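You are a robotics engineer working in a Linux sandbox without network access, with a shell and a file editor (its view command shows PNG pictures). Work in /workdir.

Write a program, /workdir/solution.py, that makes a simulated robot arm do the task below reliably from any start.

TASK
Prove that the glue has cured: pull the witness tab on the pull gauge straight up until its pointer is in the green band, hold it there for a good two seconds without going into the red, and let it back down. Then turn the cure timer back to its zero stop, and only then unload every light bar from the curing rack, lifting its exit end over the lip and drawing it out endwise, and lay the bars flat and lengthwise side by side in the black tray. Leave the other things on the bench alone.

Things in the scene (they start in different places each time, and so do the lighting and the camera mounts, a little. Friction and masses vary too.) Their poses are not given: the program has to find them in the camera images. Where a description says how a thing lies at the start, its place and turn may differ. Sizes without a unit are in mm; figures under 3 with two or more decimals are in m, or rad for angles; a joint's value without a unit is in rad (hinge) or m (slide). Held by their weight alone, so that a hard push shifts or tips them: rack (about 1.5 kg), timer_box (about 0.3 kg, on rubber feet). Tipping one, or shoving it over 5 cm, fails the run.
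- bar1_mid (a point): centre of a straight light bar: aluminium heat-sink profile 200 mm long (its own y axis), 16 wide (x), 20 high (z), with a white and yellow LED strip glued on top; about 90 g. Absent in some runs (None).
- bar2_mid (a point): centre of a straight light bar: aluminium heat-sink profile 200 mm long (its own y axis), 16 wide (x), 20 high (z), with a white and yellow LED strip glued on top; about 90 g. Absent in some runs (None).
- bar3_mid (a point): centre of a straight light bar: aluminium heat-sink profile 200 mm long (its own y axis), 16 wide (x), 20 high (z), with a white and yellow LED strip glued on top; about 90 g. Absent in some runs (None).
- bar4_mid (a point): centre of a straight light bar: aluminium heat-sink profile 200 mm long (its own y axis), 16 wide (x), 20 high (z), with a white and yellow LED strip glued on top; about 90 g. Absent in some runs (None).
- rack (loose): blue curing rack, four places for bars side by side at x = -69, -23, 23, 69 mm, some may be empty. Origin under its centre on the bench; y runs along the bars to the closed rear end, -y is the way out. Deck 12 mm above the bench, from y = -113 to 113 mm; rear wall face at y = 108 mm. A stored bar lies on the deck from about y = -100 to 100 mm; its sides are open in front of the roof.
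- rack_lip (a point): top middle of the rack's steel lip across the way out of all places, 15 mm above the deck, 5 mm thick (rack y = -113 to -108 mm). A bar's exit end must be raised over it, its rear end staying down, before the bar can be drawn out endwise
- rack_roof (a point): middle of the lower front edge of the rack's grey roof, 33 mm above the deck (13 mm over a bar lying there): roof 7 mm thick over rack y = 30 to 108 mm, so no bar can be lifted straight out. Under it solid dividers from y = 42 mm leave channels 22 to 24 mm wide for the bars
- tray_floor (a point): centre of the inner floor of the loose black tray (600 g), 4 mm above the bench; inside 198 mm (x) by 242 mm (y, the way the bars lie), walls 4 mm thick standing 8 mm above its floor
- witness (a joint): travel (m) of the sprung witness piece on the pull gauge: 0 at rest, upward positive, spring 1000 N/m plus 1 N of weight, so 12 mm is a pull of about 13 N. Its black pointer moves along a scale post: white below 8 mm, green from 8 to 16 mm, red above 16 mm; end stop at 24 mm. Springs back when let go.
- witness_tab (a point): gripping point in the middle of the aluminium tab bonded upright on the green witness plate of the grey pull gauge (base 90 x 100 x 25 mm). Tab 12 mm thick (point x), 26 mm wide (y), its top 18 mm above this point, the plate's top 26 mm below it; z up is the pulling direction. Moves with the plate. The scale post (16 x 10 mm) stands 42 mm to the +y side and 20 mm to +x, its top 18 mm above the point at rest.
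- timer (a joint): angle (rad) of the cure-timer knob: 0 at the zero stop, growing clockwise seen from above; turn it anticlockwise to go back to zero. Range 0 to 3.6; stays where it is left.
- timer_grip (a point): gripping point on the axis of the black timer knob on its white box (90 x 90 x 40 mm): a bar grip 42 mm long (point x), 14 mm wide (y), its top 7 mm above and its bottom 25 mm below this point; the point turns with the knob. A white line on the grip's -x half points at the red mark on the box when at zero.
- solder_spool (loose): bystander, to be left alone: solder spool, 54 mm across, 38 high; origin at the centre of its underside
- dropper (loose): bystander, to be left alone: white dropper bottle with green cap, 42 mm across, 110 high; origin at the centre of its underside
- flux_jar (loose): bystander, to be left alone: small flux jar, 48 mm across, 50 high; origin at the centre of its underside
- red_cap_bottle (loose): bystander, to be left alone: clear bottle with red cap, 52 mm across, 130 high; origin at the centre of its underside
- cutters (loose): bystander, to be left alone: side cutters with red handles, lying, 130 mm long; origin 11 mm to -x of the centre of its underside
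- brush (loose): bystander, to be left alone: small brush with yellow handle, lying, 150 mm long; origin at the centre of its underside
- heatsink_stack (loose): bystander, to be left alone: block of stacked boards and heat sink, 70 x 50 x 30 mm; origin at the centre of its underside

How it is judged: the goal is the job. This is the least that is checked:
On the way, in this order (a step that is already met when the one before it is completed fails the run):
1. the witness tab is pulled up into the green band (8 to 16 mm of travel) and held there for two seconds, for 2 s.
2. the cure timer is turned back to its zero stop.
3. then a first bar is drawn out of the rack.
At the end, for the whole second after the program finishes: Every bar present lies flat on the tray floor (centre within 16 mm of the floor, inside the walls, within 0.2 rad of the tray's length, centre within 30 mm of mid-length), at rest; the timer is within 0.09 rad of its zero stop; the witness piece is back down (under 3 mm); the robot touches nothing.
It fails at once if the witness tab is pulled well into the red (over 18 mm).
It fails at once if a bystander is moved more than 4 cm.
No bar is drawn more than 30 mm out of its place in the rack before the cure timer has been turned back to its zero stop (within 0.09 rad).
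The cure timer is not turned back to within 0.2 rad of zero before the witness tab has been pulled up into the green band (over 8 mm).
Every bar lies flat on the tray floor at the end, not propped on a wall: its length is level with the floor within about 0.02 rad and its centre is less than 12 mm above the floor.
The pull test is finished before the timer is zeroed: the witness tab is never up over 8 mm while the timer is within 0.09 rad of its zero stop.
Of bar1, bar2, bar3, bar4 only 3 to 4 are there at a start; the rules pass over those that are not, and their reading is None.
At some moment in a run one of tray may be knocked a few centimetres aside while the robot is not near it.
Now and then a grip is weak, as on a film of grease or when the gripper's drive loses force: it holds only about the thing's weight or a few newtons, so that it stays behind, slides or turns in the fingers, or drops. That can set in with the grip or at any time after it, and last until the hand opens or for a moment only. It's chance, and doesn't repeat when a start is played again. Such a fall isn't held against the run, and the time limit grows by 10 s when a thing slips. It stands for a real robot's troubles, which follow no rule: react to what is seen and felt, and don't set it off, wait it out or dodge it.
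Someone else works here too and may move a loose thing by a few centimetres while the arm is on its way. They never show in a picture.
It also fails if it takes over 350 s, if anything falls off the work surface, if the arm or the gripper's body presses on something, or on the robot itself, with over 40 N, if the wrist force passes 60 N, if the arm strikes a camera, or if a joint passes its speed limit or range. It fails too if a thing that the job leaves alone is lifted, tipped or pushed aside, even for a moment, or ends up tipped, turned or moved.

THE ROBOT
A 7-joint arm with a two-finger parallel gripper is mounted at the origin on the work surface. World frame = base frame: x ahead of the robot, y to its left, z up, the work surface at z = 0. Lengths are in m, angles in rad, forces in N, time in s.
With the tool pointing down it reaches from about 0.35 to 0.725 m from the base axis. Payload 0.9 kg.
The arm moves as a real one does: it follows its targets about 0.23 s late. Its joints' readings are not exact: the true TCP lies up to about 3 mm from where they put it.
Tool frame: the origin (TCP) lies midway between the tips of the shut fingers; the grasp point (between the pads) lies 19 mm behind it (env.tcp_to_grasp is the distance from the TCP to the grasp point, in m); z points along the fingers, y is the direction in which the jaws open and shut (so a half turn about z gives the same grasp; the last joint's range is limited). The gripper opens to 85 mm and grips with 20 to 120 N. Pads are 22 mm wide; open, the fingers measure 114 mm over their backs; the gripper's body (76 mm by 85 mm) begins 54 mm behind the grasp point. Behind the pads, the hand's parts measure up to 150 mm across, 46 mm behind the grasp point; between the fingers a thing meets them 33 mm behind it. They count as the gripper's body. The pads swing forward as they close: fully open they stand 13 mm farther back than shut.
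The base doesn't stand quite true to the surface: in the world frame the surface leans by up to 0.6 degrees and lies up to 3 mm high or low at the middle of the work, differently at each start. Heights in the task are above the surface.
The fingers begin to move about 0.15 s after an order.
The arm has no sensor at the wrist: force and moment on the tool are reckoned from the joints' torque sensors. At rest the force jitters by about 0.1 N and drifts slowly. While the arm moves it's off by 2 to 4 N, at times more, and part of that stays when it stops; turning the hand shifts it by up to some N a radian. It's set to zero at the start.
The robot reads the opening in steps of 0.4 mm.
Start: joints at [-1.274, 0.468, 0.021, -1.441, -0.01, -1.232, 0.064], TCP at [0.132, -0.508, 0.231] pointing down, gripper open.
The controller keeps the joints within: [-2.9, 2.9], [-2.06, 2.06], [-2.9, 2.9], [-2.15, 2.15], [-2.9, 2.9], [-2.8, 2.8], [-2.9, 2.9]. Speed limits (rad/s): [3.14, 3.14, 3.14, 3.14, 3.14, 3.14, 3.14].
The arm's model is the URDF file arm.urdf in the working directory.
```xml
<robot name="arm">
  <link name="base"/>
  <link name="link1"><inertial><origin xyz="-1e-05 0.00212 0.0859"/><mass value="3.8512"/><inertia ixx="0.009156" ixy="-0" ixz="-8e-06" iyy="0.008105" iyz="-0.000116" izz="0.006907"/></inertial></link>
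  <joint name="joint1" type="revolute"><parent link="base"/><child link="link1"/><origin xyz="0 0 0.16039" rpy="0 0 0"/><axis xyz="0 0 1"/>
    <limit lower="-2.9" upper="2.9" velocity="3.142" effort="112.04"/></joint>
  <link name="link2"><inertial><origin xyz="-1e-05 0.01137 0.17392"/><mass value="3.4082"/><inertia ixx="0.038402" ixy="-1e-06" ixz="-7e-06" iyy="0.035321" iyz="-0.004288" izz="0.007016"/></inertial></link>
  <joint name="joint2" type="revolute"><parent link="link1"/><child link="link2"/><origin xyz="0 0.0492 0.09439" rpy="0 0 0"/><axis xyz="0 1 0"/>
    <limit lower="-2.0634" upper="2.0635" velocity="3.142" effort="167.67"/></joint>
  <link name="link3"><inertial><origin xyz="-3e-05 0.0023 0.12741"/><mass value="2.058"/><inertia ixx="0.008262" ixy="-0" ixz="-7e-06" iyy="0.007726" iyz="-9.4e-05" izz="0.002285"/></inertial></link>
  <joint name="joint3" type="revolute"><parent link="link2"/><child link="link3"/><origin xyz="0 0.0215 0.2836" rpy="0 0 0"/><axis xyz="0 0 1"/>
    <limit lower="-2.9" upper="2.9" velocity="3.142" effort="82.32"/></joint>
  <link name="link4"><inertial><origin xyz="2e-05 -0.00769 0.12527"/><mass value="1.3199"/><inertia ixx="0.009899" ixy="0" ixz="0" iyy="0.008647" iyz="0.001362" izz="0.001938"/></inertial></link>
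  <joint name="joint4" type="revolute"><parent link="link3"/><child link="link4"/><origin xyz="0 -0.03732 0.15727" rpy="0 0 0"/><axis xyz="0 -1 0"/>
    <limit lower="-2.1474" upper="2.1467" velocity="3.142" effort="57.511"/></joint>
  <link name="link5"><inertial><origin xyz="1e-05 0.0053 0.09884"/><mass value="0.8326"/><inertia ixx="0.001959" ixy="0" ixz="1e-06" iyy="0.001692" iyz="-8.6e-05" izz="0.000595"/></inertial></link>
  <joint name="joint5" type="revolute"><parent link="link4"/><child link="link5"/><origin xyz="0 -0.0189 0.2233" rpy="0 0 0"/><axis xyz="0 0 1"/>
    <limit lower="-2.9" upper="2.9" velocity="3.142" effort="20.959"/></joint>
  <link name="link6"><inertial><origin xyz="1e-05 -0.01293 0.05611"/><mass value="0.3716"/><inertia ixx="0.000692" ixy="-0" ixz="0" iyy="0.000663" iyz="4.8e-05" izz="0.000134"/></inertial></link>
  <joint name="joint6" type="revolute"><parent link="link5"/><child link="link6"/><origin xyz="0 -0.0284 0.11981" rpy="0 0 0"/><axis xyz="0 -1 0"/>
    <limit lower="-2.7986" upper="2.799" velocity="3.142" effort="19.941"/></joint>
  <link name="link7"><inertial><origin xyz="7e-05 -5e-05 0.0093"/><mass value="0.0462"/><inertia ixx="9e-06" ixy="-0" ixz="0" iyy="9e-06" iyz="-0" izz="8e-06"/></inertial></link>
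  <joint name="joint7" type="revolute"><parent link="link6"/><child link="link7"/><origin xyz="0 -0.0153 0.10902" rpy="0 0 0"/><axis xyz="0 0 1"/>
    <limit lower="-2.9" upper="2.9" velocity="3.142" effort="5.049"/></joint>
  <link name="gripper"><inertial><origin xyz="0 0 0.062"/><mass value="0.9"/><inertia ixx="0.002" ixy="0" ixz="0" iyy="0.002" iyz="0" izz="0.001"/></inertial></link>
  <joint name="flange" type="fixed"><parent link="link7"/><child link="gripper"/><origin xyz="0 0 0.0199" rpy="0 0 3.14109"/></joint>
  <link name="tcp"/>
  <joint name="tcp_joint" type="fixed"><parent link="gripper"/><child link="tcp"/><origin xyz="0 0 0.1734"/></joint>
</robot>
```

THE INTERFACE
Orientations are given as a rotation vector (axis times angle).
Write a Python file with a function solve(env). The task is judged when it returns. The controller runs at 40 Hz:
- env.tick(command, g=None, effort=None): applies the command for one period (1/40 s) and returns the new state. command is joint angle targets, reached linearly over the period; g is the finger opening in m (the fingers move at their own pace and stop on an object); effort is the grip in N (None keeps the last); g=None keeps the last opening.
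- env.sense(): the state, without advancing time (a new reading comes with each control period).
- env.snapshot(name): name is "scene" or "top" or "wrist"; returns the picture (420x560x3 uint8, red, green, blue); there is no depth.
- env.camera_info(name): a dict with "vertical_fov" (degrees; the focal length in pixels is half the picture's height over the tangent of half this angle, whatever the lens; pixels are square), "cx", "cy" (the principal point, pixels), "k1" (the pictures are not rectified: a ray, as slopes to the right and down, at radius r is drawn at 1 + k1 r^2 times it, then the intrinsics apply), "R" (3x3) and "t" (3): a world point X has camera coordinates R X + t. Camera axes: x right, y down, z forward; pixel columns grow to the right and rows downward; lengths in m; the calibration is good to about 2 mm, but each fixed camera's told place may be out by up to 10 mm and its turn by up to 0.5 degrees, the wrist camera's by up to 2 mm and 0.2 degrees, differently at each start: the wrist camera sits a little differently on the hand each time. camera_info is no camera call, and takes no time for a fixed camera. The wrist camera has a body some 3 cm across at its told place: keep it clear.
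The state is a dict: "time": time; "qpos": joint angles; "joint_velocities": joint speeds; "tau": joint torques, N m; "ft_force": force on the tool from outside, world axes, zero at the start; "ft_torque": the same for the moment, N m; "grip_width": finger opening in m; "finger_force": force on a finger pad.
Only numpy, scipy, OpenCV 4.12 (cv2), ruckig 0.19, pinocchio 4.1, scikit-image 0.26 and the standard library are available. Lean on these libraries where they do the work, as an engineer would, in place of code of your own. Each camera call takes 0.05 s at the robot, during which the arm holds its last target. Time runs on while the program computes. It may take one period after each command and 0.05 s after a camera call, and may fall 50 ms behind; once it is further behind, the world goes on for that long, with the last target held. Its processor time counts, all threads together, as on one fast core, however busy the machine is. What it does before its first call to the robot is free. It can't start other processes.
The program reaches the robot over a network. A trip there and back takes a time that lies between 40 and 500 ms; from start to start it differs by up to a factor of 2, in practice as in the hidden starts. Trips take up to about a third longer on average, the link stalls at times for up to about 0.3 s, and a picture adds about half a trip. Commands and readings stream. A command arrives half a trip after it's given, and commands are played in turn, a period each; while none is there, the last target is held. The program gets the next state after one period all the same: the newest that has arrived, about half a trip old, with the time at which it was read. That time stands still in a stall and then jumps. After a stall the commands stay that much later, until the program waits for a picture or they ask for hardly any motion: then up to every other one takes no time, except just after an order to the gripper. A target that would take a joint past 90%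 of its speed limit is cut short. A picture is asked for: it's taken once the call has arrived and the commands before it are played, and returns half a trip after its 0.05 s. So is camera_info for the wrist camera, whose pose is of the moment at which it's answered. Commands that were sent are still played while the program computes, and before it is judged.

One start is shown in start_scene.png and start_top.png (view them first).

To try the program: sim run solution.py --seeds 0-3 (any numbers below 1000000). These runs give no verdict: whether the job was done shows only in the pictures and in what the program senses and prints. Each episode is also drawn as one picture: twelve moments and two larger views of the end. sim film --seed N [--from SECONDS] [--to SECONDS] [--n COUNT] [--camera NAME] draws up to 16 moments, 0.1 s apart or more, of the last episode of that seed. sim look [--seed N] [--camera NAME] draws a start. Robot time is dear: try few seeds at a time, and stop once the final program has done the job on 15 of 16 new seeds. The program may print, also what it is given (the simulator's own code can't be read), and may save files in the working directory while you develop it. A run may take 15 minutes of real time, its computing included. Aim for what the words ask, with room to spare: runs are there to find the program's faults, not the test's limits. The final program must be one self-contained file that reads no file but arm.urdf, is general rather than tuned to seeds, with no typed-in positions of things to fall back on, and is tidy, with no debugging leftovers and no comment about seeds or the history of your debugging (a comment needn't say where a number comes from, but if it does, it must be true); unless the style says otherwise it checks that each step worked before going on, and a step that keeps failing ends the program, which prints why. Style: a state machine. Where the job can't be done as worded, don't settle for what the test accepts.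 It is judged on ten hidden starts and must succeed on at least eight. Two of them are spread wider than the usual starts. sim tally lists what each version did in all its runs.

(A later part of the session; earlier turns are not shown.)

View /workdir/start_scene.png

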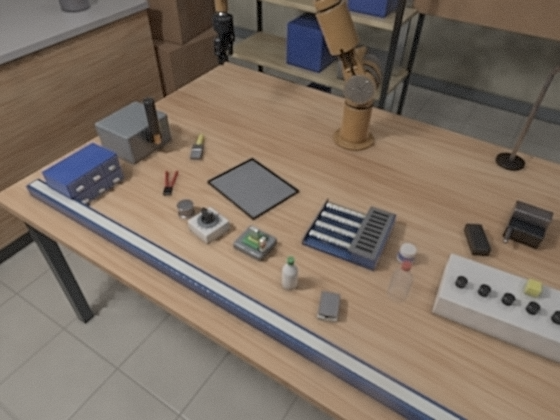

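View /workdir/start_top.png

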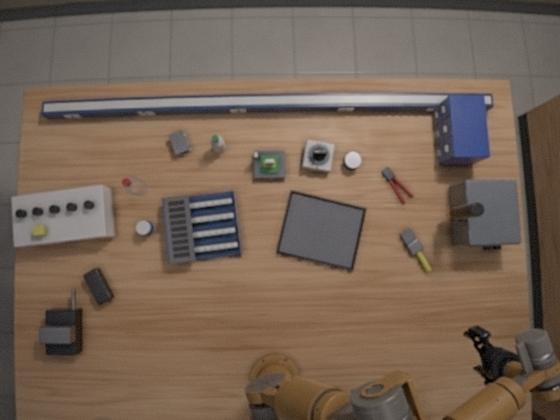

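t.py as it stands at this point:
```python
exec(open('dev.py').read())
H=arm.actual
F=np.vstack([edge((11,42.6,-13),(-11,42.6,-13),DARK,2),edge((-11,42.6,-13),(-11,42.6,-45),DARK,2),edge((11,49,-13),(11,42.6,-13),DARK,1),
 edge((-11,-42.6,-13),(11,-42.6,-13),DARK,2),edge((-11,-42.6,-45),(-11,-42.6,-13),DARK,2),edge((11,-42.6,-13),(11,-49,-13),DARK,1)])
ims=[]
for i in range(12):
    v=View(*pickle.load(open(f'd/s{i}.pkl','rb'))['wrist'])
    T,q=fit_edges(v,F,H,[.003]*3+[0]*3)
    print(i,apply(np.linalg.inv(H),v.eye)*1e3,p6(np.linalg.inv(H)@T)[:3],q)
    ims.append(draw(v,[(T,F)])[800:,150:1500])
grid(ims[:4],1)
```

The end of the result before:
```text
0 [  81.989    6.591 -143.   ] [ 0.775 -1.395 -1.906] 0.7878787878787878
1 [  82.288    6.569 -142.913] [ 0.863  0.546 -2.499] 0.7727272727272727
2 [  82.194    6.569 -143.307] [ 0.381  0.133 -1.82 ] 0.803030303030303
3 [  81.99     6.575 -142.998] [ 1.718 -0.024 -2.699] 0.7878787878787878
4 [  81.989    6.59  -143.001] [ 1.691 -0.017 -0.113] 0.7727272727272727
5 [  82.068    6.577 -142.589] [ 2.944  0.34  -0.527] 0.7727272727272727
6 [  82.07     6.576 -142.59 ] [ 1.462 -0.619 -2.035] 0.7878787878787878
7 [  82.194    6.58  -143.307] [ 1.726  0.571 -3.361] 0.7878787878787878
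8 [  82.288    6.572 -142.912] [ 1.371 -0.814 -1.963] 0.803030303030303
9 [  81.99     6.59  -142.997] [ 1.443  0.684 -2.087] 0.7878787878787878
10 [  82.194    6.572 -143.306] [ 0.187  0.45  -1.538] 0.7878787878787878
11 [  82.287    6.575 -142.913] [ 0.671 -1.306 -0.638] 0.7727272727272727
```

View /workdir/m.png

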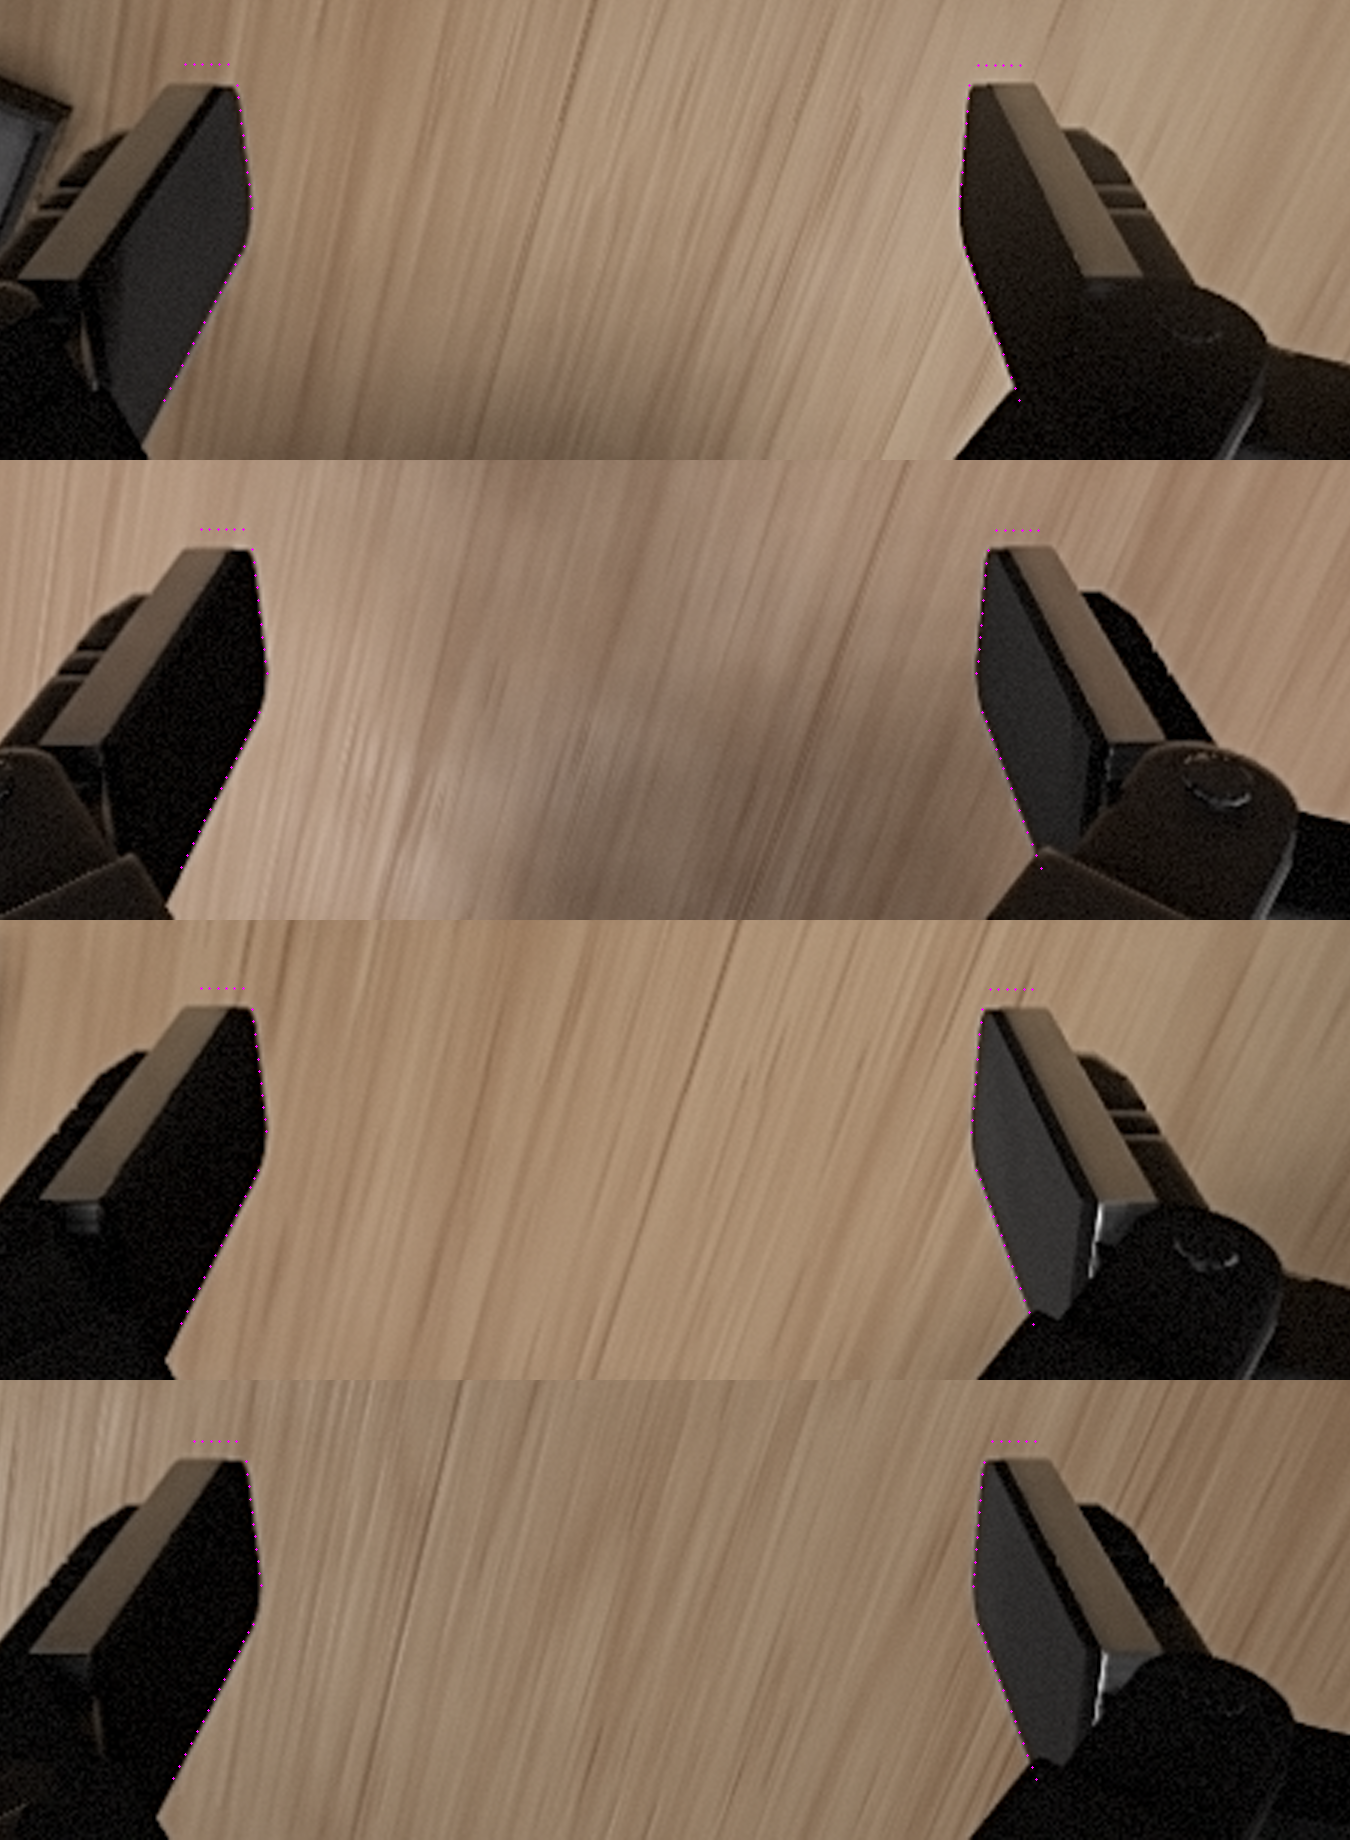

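```bash
cd /workdir; cat > t.py <<'E'
exec(open('dev.py').read())
H=pose(); 
def FF(zc,zt): return np.vstack([edge((9,42.6,zt),(-9,42.6,zt),DARK,2),edge((-11,42.6,-17),(-11,42.6,-42),DARK,2),edge((11,49,zc),(11,43,zc),DARK,.7),
 edge((-9,-42.6,zt),(9,-42.6,zt),DARK,2),edge((-11,-42.6,-42),(-11,-42.6,-17),DARK,2),edge((11,-43,zc),(11,-49,zc),DARK,.7)])
H=arm.actual
for zc,zt in ((-16,-13),(-17,-13.5),(-17.5,-14),(-18,-14.5)):
  r=[]
  for i in range(12):
    v=View(*pickle.load(open(f'd/s{i}.pkl','rb'))['wrist'])
    T,q=fit_edges(v,FF(zc,zt),H,[.003]*3+[0]*3)
    r.append([*(apply(np.linalg.inv(T),v.eye)*1e3-[82.1,6.56,-142.7]),q])
  r=np.array(r);print(zc,zt,r.mean(0),r.std(0),r[1])
print(r)
E
python t.py
```

```text
-16 -13 [-0.975  0.155  1.876  0.927] [0.795 0.703 0.858 0.065] [-0.29  -0.424  2.365  0.759]
-17 -13.5 [-1.103  0.142  1.172  0.966] [0.765 0.71  0.856 0.03 ] [-0.615 -0.546  1.994  0.897]
-17.5 -14 [-1.104  0.143  0.673  0.968] [0.763 0.711 0.856 0.03 ] [-0.618 -0.55   1.502  0.897]
-18 -14.5 [-1.106  0.142  0.175  0.964] [0.766 0.711 0.852 0.039] [-0.622 -0.548  1.002  0.879]
[[-0.702  1.449  0.39   0.983]
 [-0.622 -0.548  1.002  0.879]
 [-0.114 -0.118 -0.046  0.983]
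 [-1.716  0.041  1.136  0.983]
 [-1.679  0.056 -1.544  0.983]
 [-2.754 -0.326 -0.578  0.983]
 [-1.444  0.642  0.705  0.948]
 [-1.467 -0.547  1.453  0.983]
 [-1.042  0.822  0.432  0.983]
 [-1.433 -0.654  0.442  1.   ]
 [ 0.022 -0.439 -0.434  0.983]
 [-0.325  1.332 -0.859  0.879]]
```

```bash
cd /workdir; cat > t.py <<'E'
exec(open('dev.py').read())
zc,zt=-18.1,-14.6
F=placed(pose(x=.0011),np.vstack([edge((9,42.6,zt),(-9,42.6,zt),DARK,2),edge((-11,42.6,-17),(-11,42.6,-42),DARK,2),edge((11,49,zc),(11,43,zc),DARK,.7),
 edge((-9,-42.6,zt),(9,-42.6,zt),DARK,2),edge((-11,-42.6,-42),(-11,-42.6,-17),DARK,2),edge((11,-43,zc),(11,-49,zc),DARK,.7)]))
P,out=pickle.load(open('d/w_504.pkl','rb'))
V=[]
for o in out:
    v=View(o[1],o[2]);T,q=fit_edges(v,F,o[3],[.003]*3+[0]*3); print(p6(np.linalg.inv(o[3])@T)[:3],q)
for o in out:
    v=View(o[1],o[2]); v.eye=v.eye-o[3][:3,:3]@np.array([-.0004,.0005,-.0009]); v.t=-v.R@v.eye; V.append(v)
pickle.dump([(v.image,dict(o[2],t=v.t)) for v,o in zip(V,out)],open('d/V.pkl','wb'))
def tri(obs):
    r=least_squares(lambda X:np.concatenate([V[i].project(X)-p for i,p in obs]),[.67,0,.04]); return r.x*1e3,np.abs(r.fun).max()
def c(i,X,Y):
    o={1:(170,135,0,0),2:(160,110,770,0),5:(162,110,0,770),6:(160,105,770,770)}[i]
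    return i,np.array([o[0]+(X-o[2]+.5)/3.5-.5,o[1]+(Y-o[3]+.5)/3.5-.5])
for n,a,b in (('plate',[(205,148),(577,147),(566,482),(218,484)],[(1315,277),(1308,571),(1005,575),(991,281)]),
  ('yel',[(316,214),(466,213),(462,435),(320,436)],[(1256,376),(1256,494),(1052,496),(1049,378)]),
  ('tab',[(356,349),(441,349),(440,531),(358,532)],[(1237,504),(1236,572),(1068,573),(1065,506)])):
    X=np.array([tri([c(1,*p),c(2,*q)])[0] for p,q in zip(a,b)]); print(n,X.mean(0),np.linalg.norm(X-np.roll(X,1,0),axis=1))
for n,a,b in (('red in',(610,1189),(1145,1372)),('red out',(660,1190),(1146,1407)),('t180',(137,1169),(1164,976)),('t210',(159,1078),(1250,998)),('t150',(154,1258),(1075,987)),('t120',(206,1335),(998,1030)),('t30',(604,1277),(1066,1366)),('t60',(545,1348),(995,1324)),('l0',(385,1332),(1124,1291)),('l1',(391,1440),(1020,1298))):
    print(n,*tri([c(5,*a),c(6,*b)]))
E
python t.py
```

```text
[-1.114  0.51   0.205] 0.9137931034482759
[-1.706  0.692  0.192] 0.9827586206896551
[-1.012  0.605 -0.096] 0.9482758620689655
[-0.987  0.525 -0.102] 0.9655172413793104
[-1.123  0.544  0.095] 0.9482758620689655
[-1.176  0.517  0.146] 0.9482758620689655
[-0.83   0.581 -0.261] 0.7068965517241379
[-1.091  0.525  0.049] 0.9655172413793104
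[-1.135  0.566  0.122] 0.9482758620689655
[-1.195  0.559  0.203] 0.9310344827586207
[-1.013  0.533  0.3  ] 0.6551724137931034
[-1.13   0.508  0.104] 0.9827586206896551
plate [665.086  45.931  32.419] [55.249 55.084 55.298 55.752]
yel [665.078  46.014  34.868] [35.883 22.227 36.209 22.259]
tab [664.862  45.98   75.916] [25.335 10.567 25.153 10.606]
red in [ 628.607 -120.119   42.317] 0.9230891912223456
red out [ 621.273 -118.083   42.06 ] 0.5377157716756074
t180 [ 698.485 -142.197   41.802] 0.407246624295567
t210 [ 690.908 -155.165   41.135] 0.30838975571356286
t150 [ 700.549 -127.259   41.737] 0.43352449548478944
t120 [ 696.7   -112.4     41.638] 0.2546200674000545
t30 [ 632.819 -105.83    41.54 ] 0.2961922276068094
t60 [644.556 -95.982  41.741] 0.6054344119766029
l0 [ 663.013 -126.516   85.387] 0.1397036037799353
l1 [ 666.181 -111.542   85.948] 0.2597402225776193
```

```bash
cd /workdir; sed -i 's/\[-.0004,.0005,-.0009\]/[-.0011,.00053,.0001]/' t.py; python t.py | tail -13
cat > t2.py <<'E'
exec(open('dev.py').read())
P,out=pickle.load(open('d/w_504.pkl','rb')); V=[View(*x) for x in pickle.load(open('d/V.pkl','rb'))]
YEL=np.array([0,1,0])
G=np.vstack([outline(-28,28,-28,28,32,GREENER),outline(-11,11,-18,18,33,WARM,2),outline(-5.5,5.5,-12.7,12.7,76,BRIGHT,2)])
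ims=[]
for i in range(4):
    T,q=fit_edges(V[i],G[:72],P['gauge'],[.01,.01,.004,.1,0,0],(25,12,6,3)); T,q=fit_edges(V[i],G,T,[.01,.01,.004,.1,0,0],(4,2,2)); print(p6(T),q); ims.append(draw(V[i],[(T,G)])[300:1100,500:1150])
D=np.vstack([outline(-41,-33,-2,2,40.5,DARK,1)]+[placed(pose(yaw=-k*np.pi/6),outline(-38.5,-34.5,-.9,.9,40.5,DARK,1)) for k in range(1,8)])
B=outline(-45,45,-45,45,39,COOL)
for i in range(4,8):
    T,q=fit_edges(V[i],B,P['timer'],[.01,.01,.004,.1,0,0],(25,12,6,3));print(' ',p6(T),q); T,q=fit_edges(V[i],D,T,[.01,.01,.004,.1,0,0],(4,2,2)); print(p6(T),q); ims.append(draw(V[i],[(T,D),(T,B)])[300:1100,500:1150])
grid(ims,4)
E
python t2.py
```

View /workdir/m.png

```text
plate [665.061  45.96   31.5  ] [55.702 55.587 55.767 56.24 ]
yel [665.059  46.047  33.97 ] [36.181 22.429 36.514 22.457]
tab [664.847  46.019  75.369] [25.544 10.663 25.361 10.7  ]
red in [ 628.336 -119.99    41.356] 0.9360861611966129
red out [ 620.934 -117.933   41.086] 0.546696646962971
t180 [ 698.824 -142.285   40.956] 0.4609133844031703
t210 [ 691.185 -155.359   40.257] 0.37047177997993685
t150 [ 700.904 -127.227   40.908] 0.47589965433510883
t120 [ 697.023 -112.247   40.813] 0.2866949763582056
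t30 [ 632.591 -105.585   40.599] 0.3020720880678027
t60 [644.437 -95.664  40.835] 0.6095112172306472
l0 [ 663.06  -126.456   84.856] 0.163421344575454
l1 [ 666.256 -111.363   85.444] 0.2708387944516346
[665.708  43.582   7.551  -0.171   0.      0.   ] 0.7134146341463414
[665.124  43.425   4.652  -0.164   0.      0.   ] 0.6646341463414634
[668.153  45.63    6.445  -0.159   0.      0.   ] 0.7073170731707317
[665.64   48.104   4.922  -0.163   0.      0.   ] 0.7560975609756098
  [ 663.185 -130.11     0.518   -0.274    0.       0.   ] 0.9583333333333334
[ 660.513 -130.281   -1.446   -0.32     0.       0.   ] 0.2962962962962963
  [ 662.606 -130.138    0.258   -0.274    0.       0.   ] 0.925
[ 660.519 -131.813    4.007   -0.303    0.       0.   ] 0.2962962962962963
  [ 663.026 -129.296    0.896   -0.276    0.       0.   ] 0.8416666666666667
[ 656.849 -129.182  -13.825   -0.314    0.       0.   ] 0.21296296296296297
  [ 663.631 -123.996    1.308   -0.277    0.       0.   ] 0.7333333333333333
[ 661.29  -130.997  -11.925   -0.208    0.       0.   ] 0.24074074074074073
```

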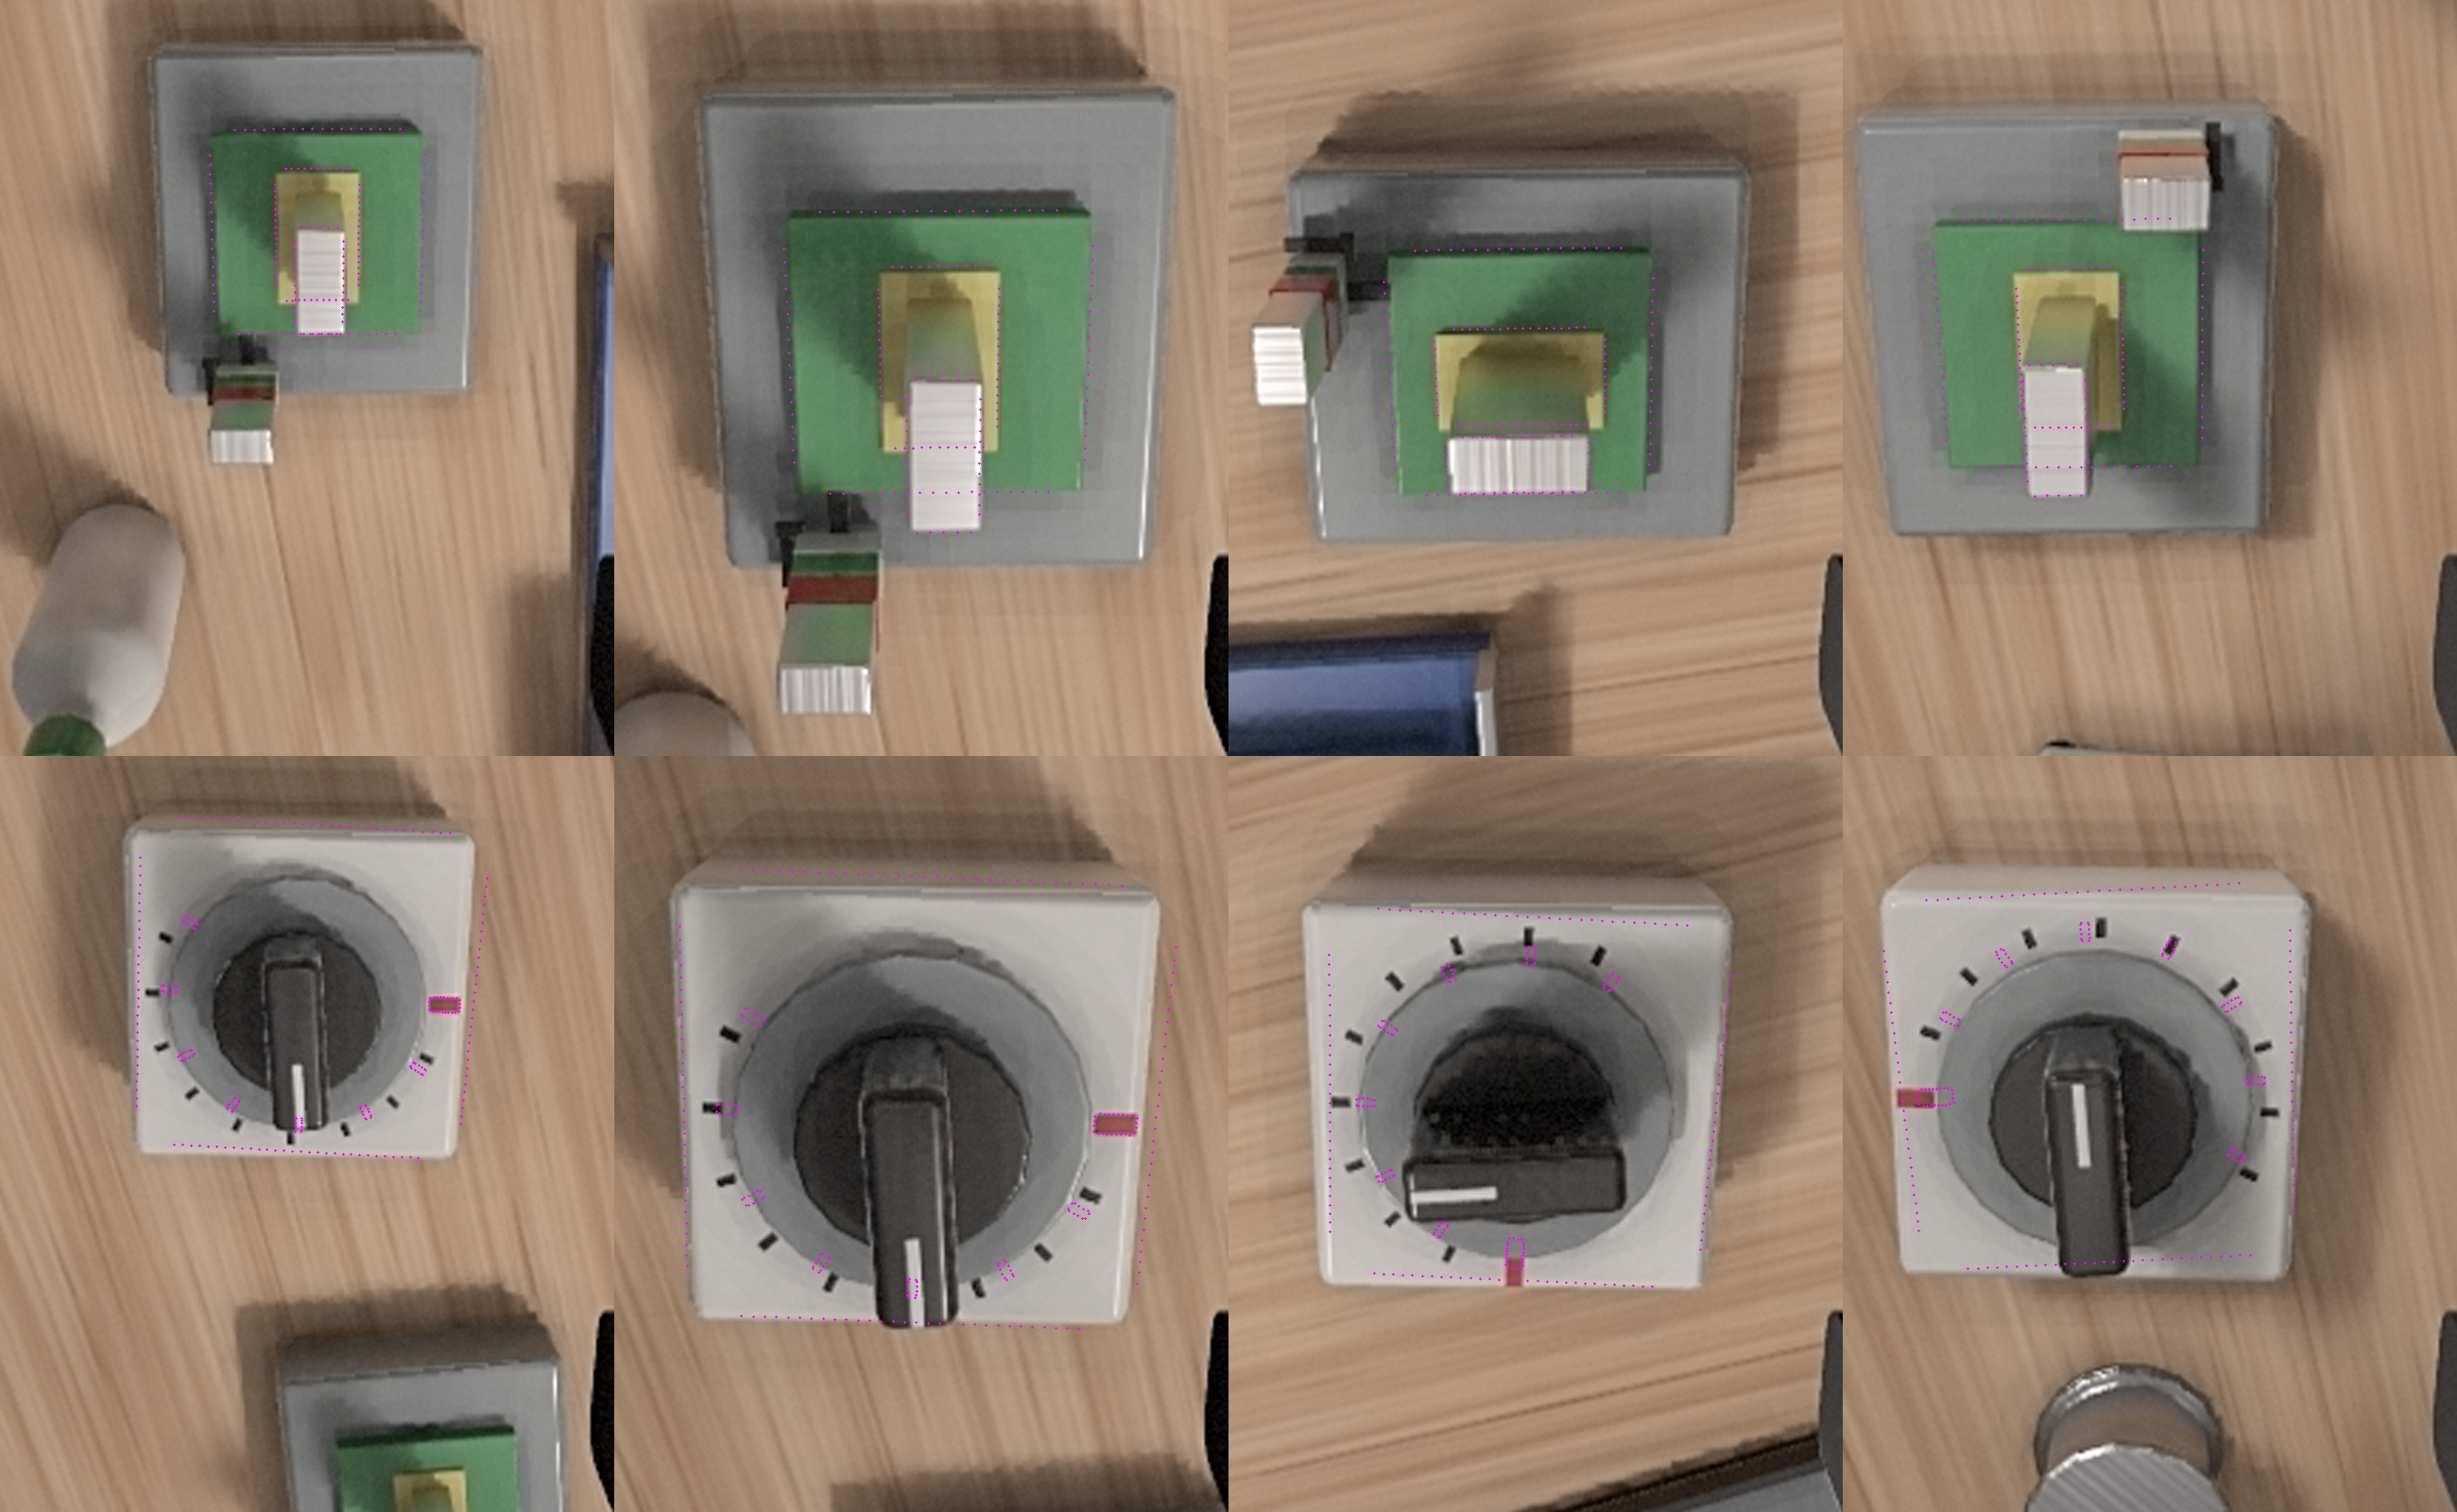

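```bash
cd /workdir; cat > t2.py <<'E'
exec(open('dev.py').read())
P,out=pickle.load(open('d/w_504.pkl','rb')); V=[View(*x) for x in pickle.load(open('d/V.pkl','rb'))]
def bundle(ids,model,x0,reaches=(5,4,3,2,2),cam=False):
    x=np.r_[x0,0,0,0]
    def pts(x,i):
        pr=model(x[:-3],i); pr[:,:3]-=out[i][3][:3,:3]@x[-3:]*MM; return pr
    for r in reaches:
        obs=[find_edges(V[i],pts(x,i),r) for i in ids]
        f=lambda x:np.concatenate([((V[i].project(pts(x,i)[:,:3])-o[0])*o[1]).sum(1)[o[2]>.07] for i,o in zip(ids,obs)]+[x[-3:]*(.1 if cam else 100)])
        x=least_squares(f,x,loss='cauchy',f_scale=.4,diff_step=1e-5,x_scale='jac').x
    print(x,np.median(np.abs(f(x))),(np.abs(f(x))<1).mean()); return [draw(V[i],[(pose(),pts(x,i))])[300:1100,500:1150] for i in ids]
def dial(x,i):
    return placed(pose(x[0]*MM,x[1]*MM,x[2]*MM,x[3]),np.vstack([outline(-x[4],-x[5],-2,2,0,DARK,10)]+[placed(pose(yaw=-k*.4),outline(-x[6],-x[7],-1,1,0,DARK,10)) for k in range(1,10)]+
      [placed(pose(yaw=-x[8]),outline(-x[9],-x[10],-1.25,1.25,x[11],BRIGHT,20))]))
a=bundle(range(4,8),dial,[662.5,-129.5,41,-.275,43,35.5,40.5,36,1.5,20,4,44],cam=True)
def gauge(x,i):
    pr=np.vstack([outline(-x[4],x[4],-x[4],x[4],0,GREENER,3.1),outline(-x[5],x[5],-x[6],x[6],x[7],WARM,2.3),outline(-x[8],x[8],-x[9],x[9],x[10],BRIGHT,1.9)]) if 0 else None
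    def o(a,b,z,c,near):
        C=[(-a,-b,z),(a,-b,z),(a,b,z),(-a,b,z)]; n={0:0,1:0,2:1,3:2}[i]
        return np.vstack([np.c_[np.linspace(C[k],C[(k+1)%4],14)[1:-1]*MM,np.tile(np.r_[np.sign(np.subtract(C[(k+1)%4],C[k])),near if k==n else c],(12,1))] for k in range(4)])
    return placed(pose(x[0]*MM,x[1]*MM,x[2]*MM,x[3]),np.vstack([o(x[4],x[11],0,GREENER,BRIGHT),o(x[5],x[6],x[7],WARM,BRIGHT),o(x[8],x[9],x[10],BRIGHT,BRIGHT)]))
b=bundle(range(4),gauge,[665,46,32,-.165,28,11,18,2,5.5,12.7,44,28],cam=True)
grid(b+a,4)
E
python t2.py
```

View /workdir/m.png

```text
bash:  4453 Killed                     python t2.py
```

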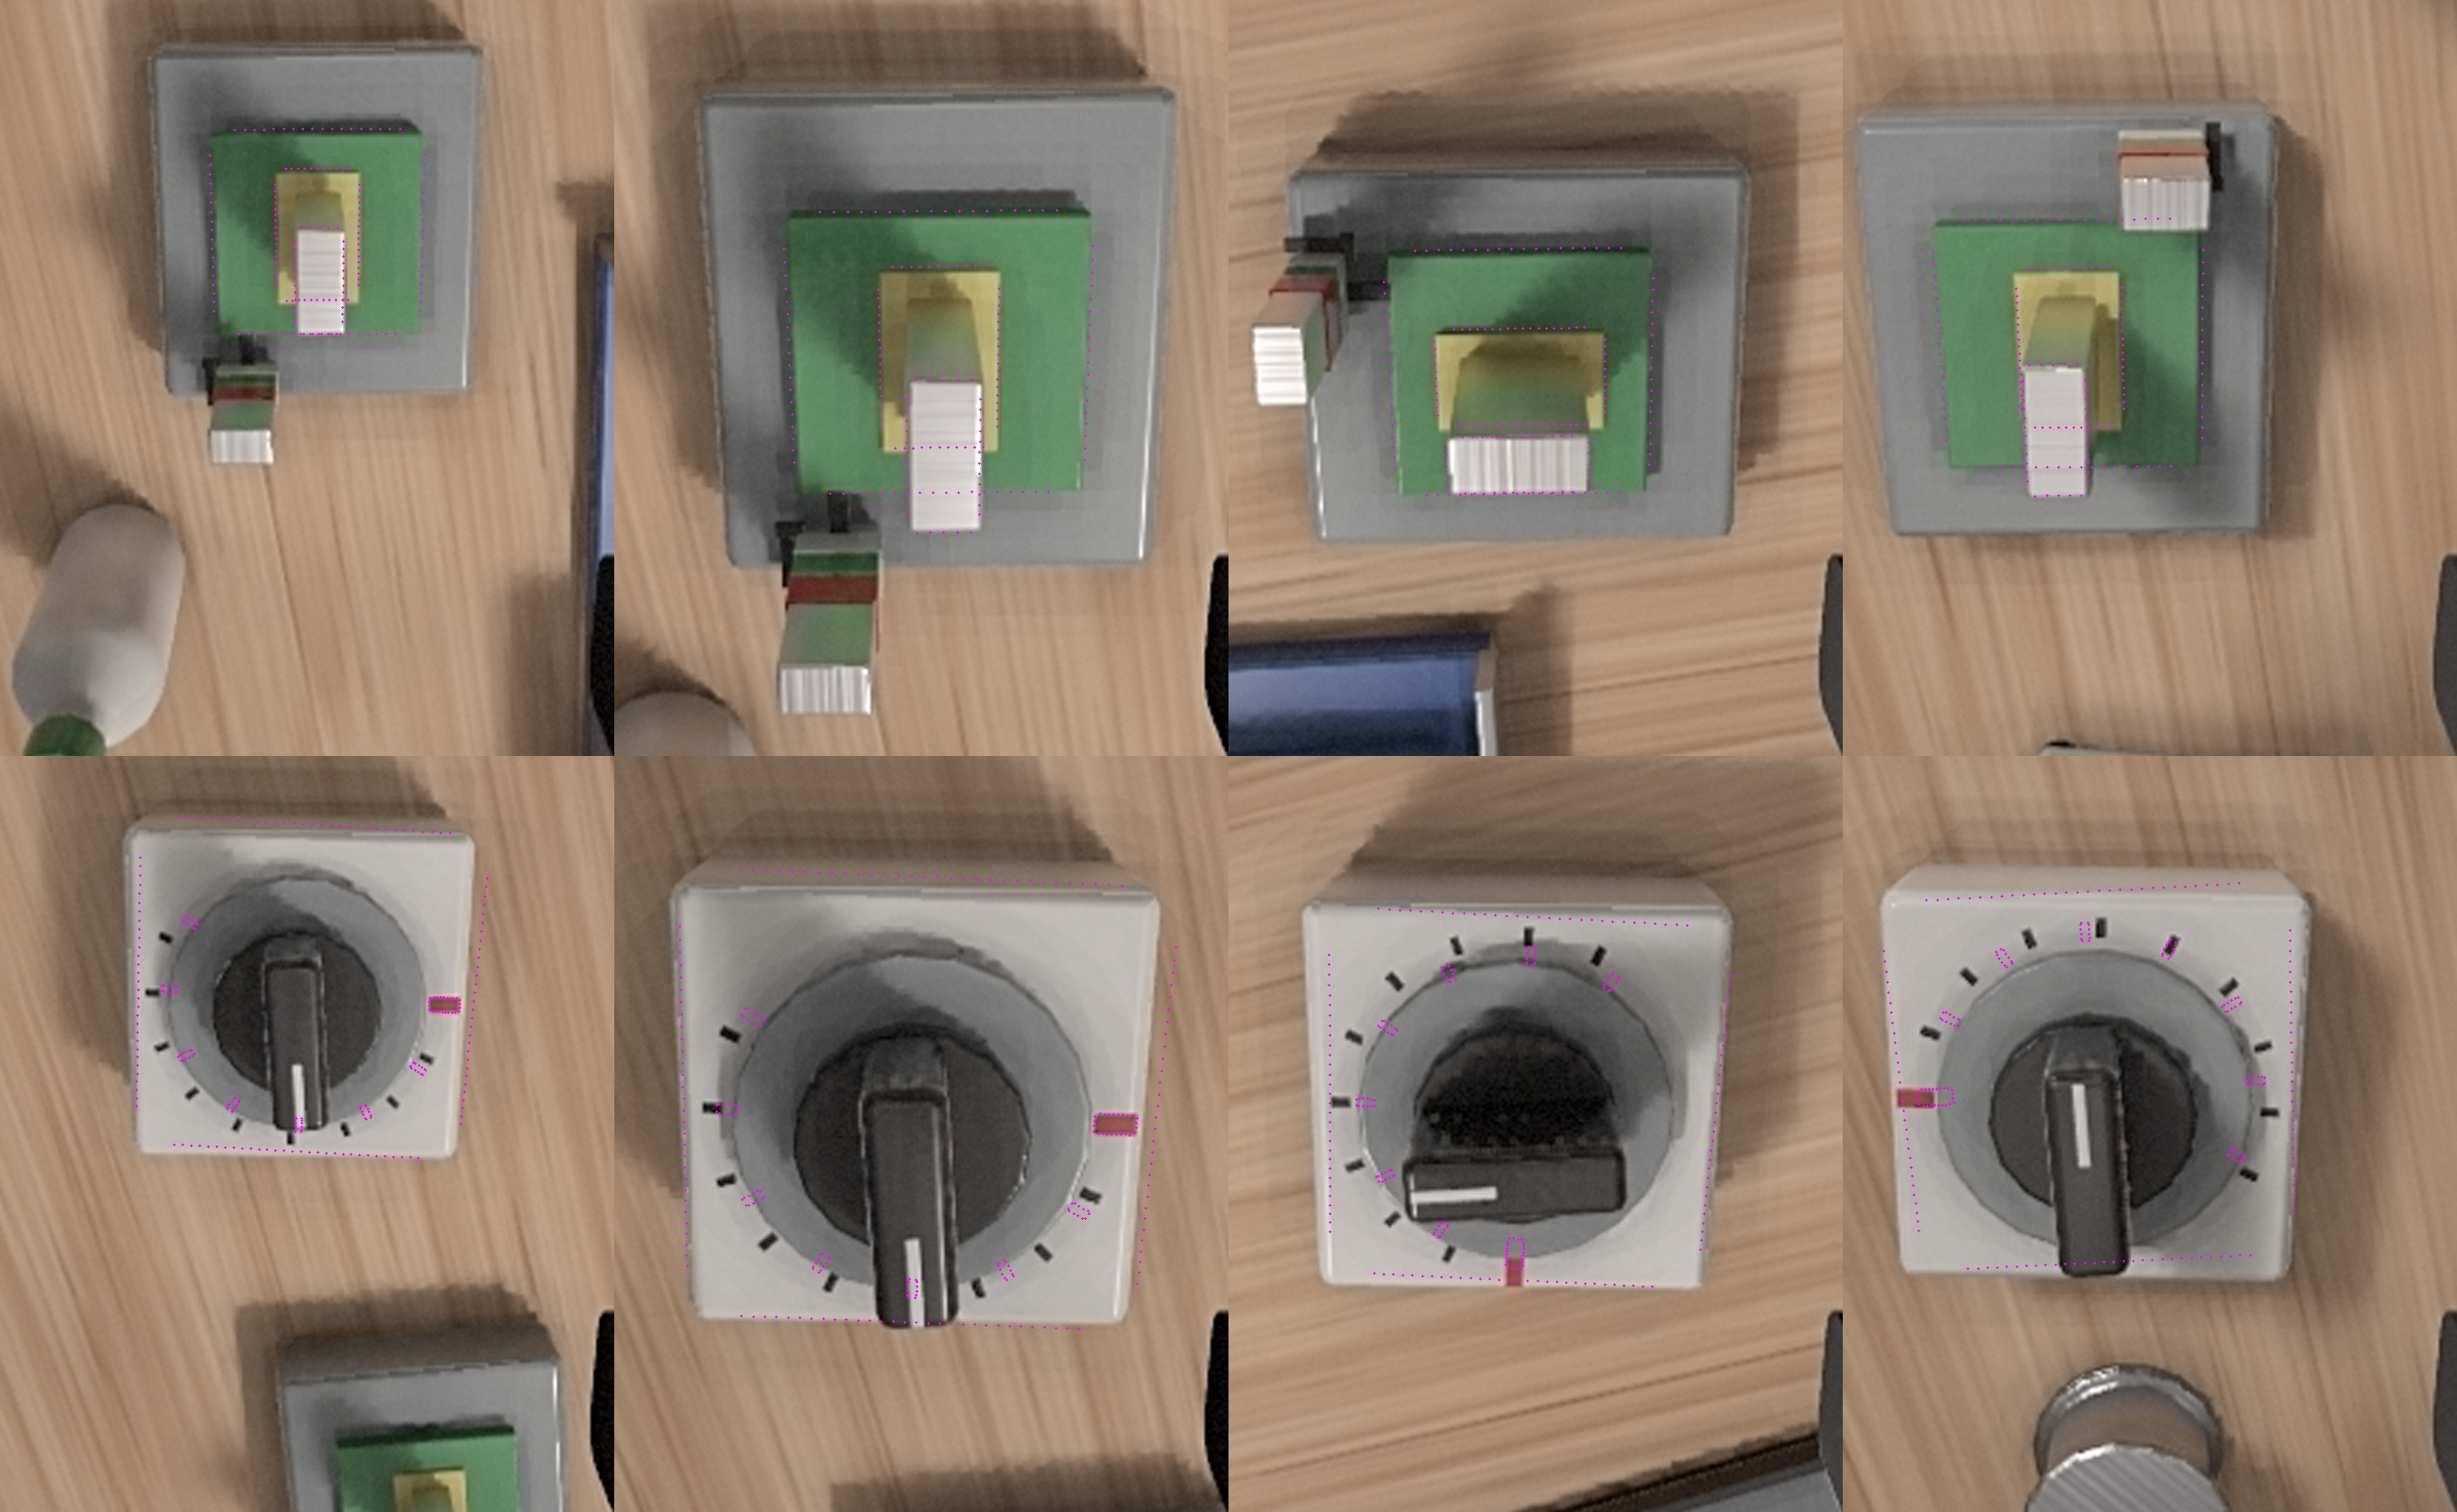

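```bash
cd /workdir; sed -i "s/diff_step=1e-5,x_scale='jac'/bounds=(x-1.5,x+1.5),max_nfev=30/; s/1.5,20,4,44/1.55,20,4,44/" t2.py; timeout 600 python t2.py && python -c "
import cv2;cv2.imwrite('m.png',cv2.resize(cv2.imread('m.png'),None,fx=.7,fy=.7,interpolation=cv2.INTER_AREA))"
```

```text
[ 662.372 -129.784   38.357   -0.276   43.787   35.843   40.669   36.782    1.498   19.087    3.006   44.446    0.81     0.555    0.549] 0.20626955662867055 0.98
[664.898  45.828  27.666  -0.163  28.965  12.061  19.205   4.193   5.613  12.92   44.548  28.71    1.681   0.453   0.003] 0.3110182777000005 0.9303675048355899
```

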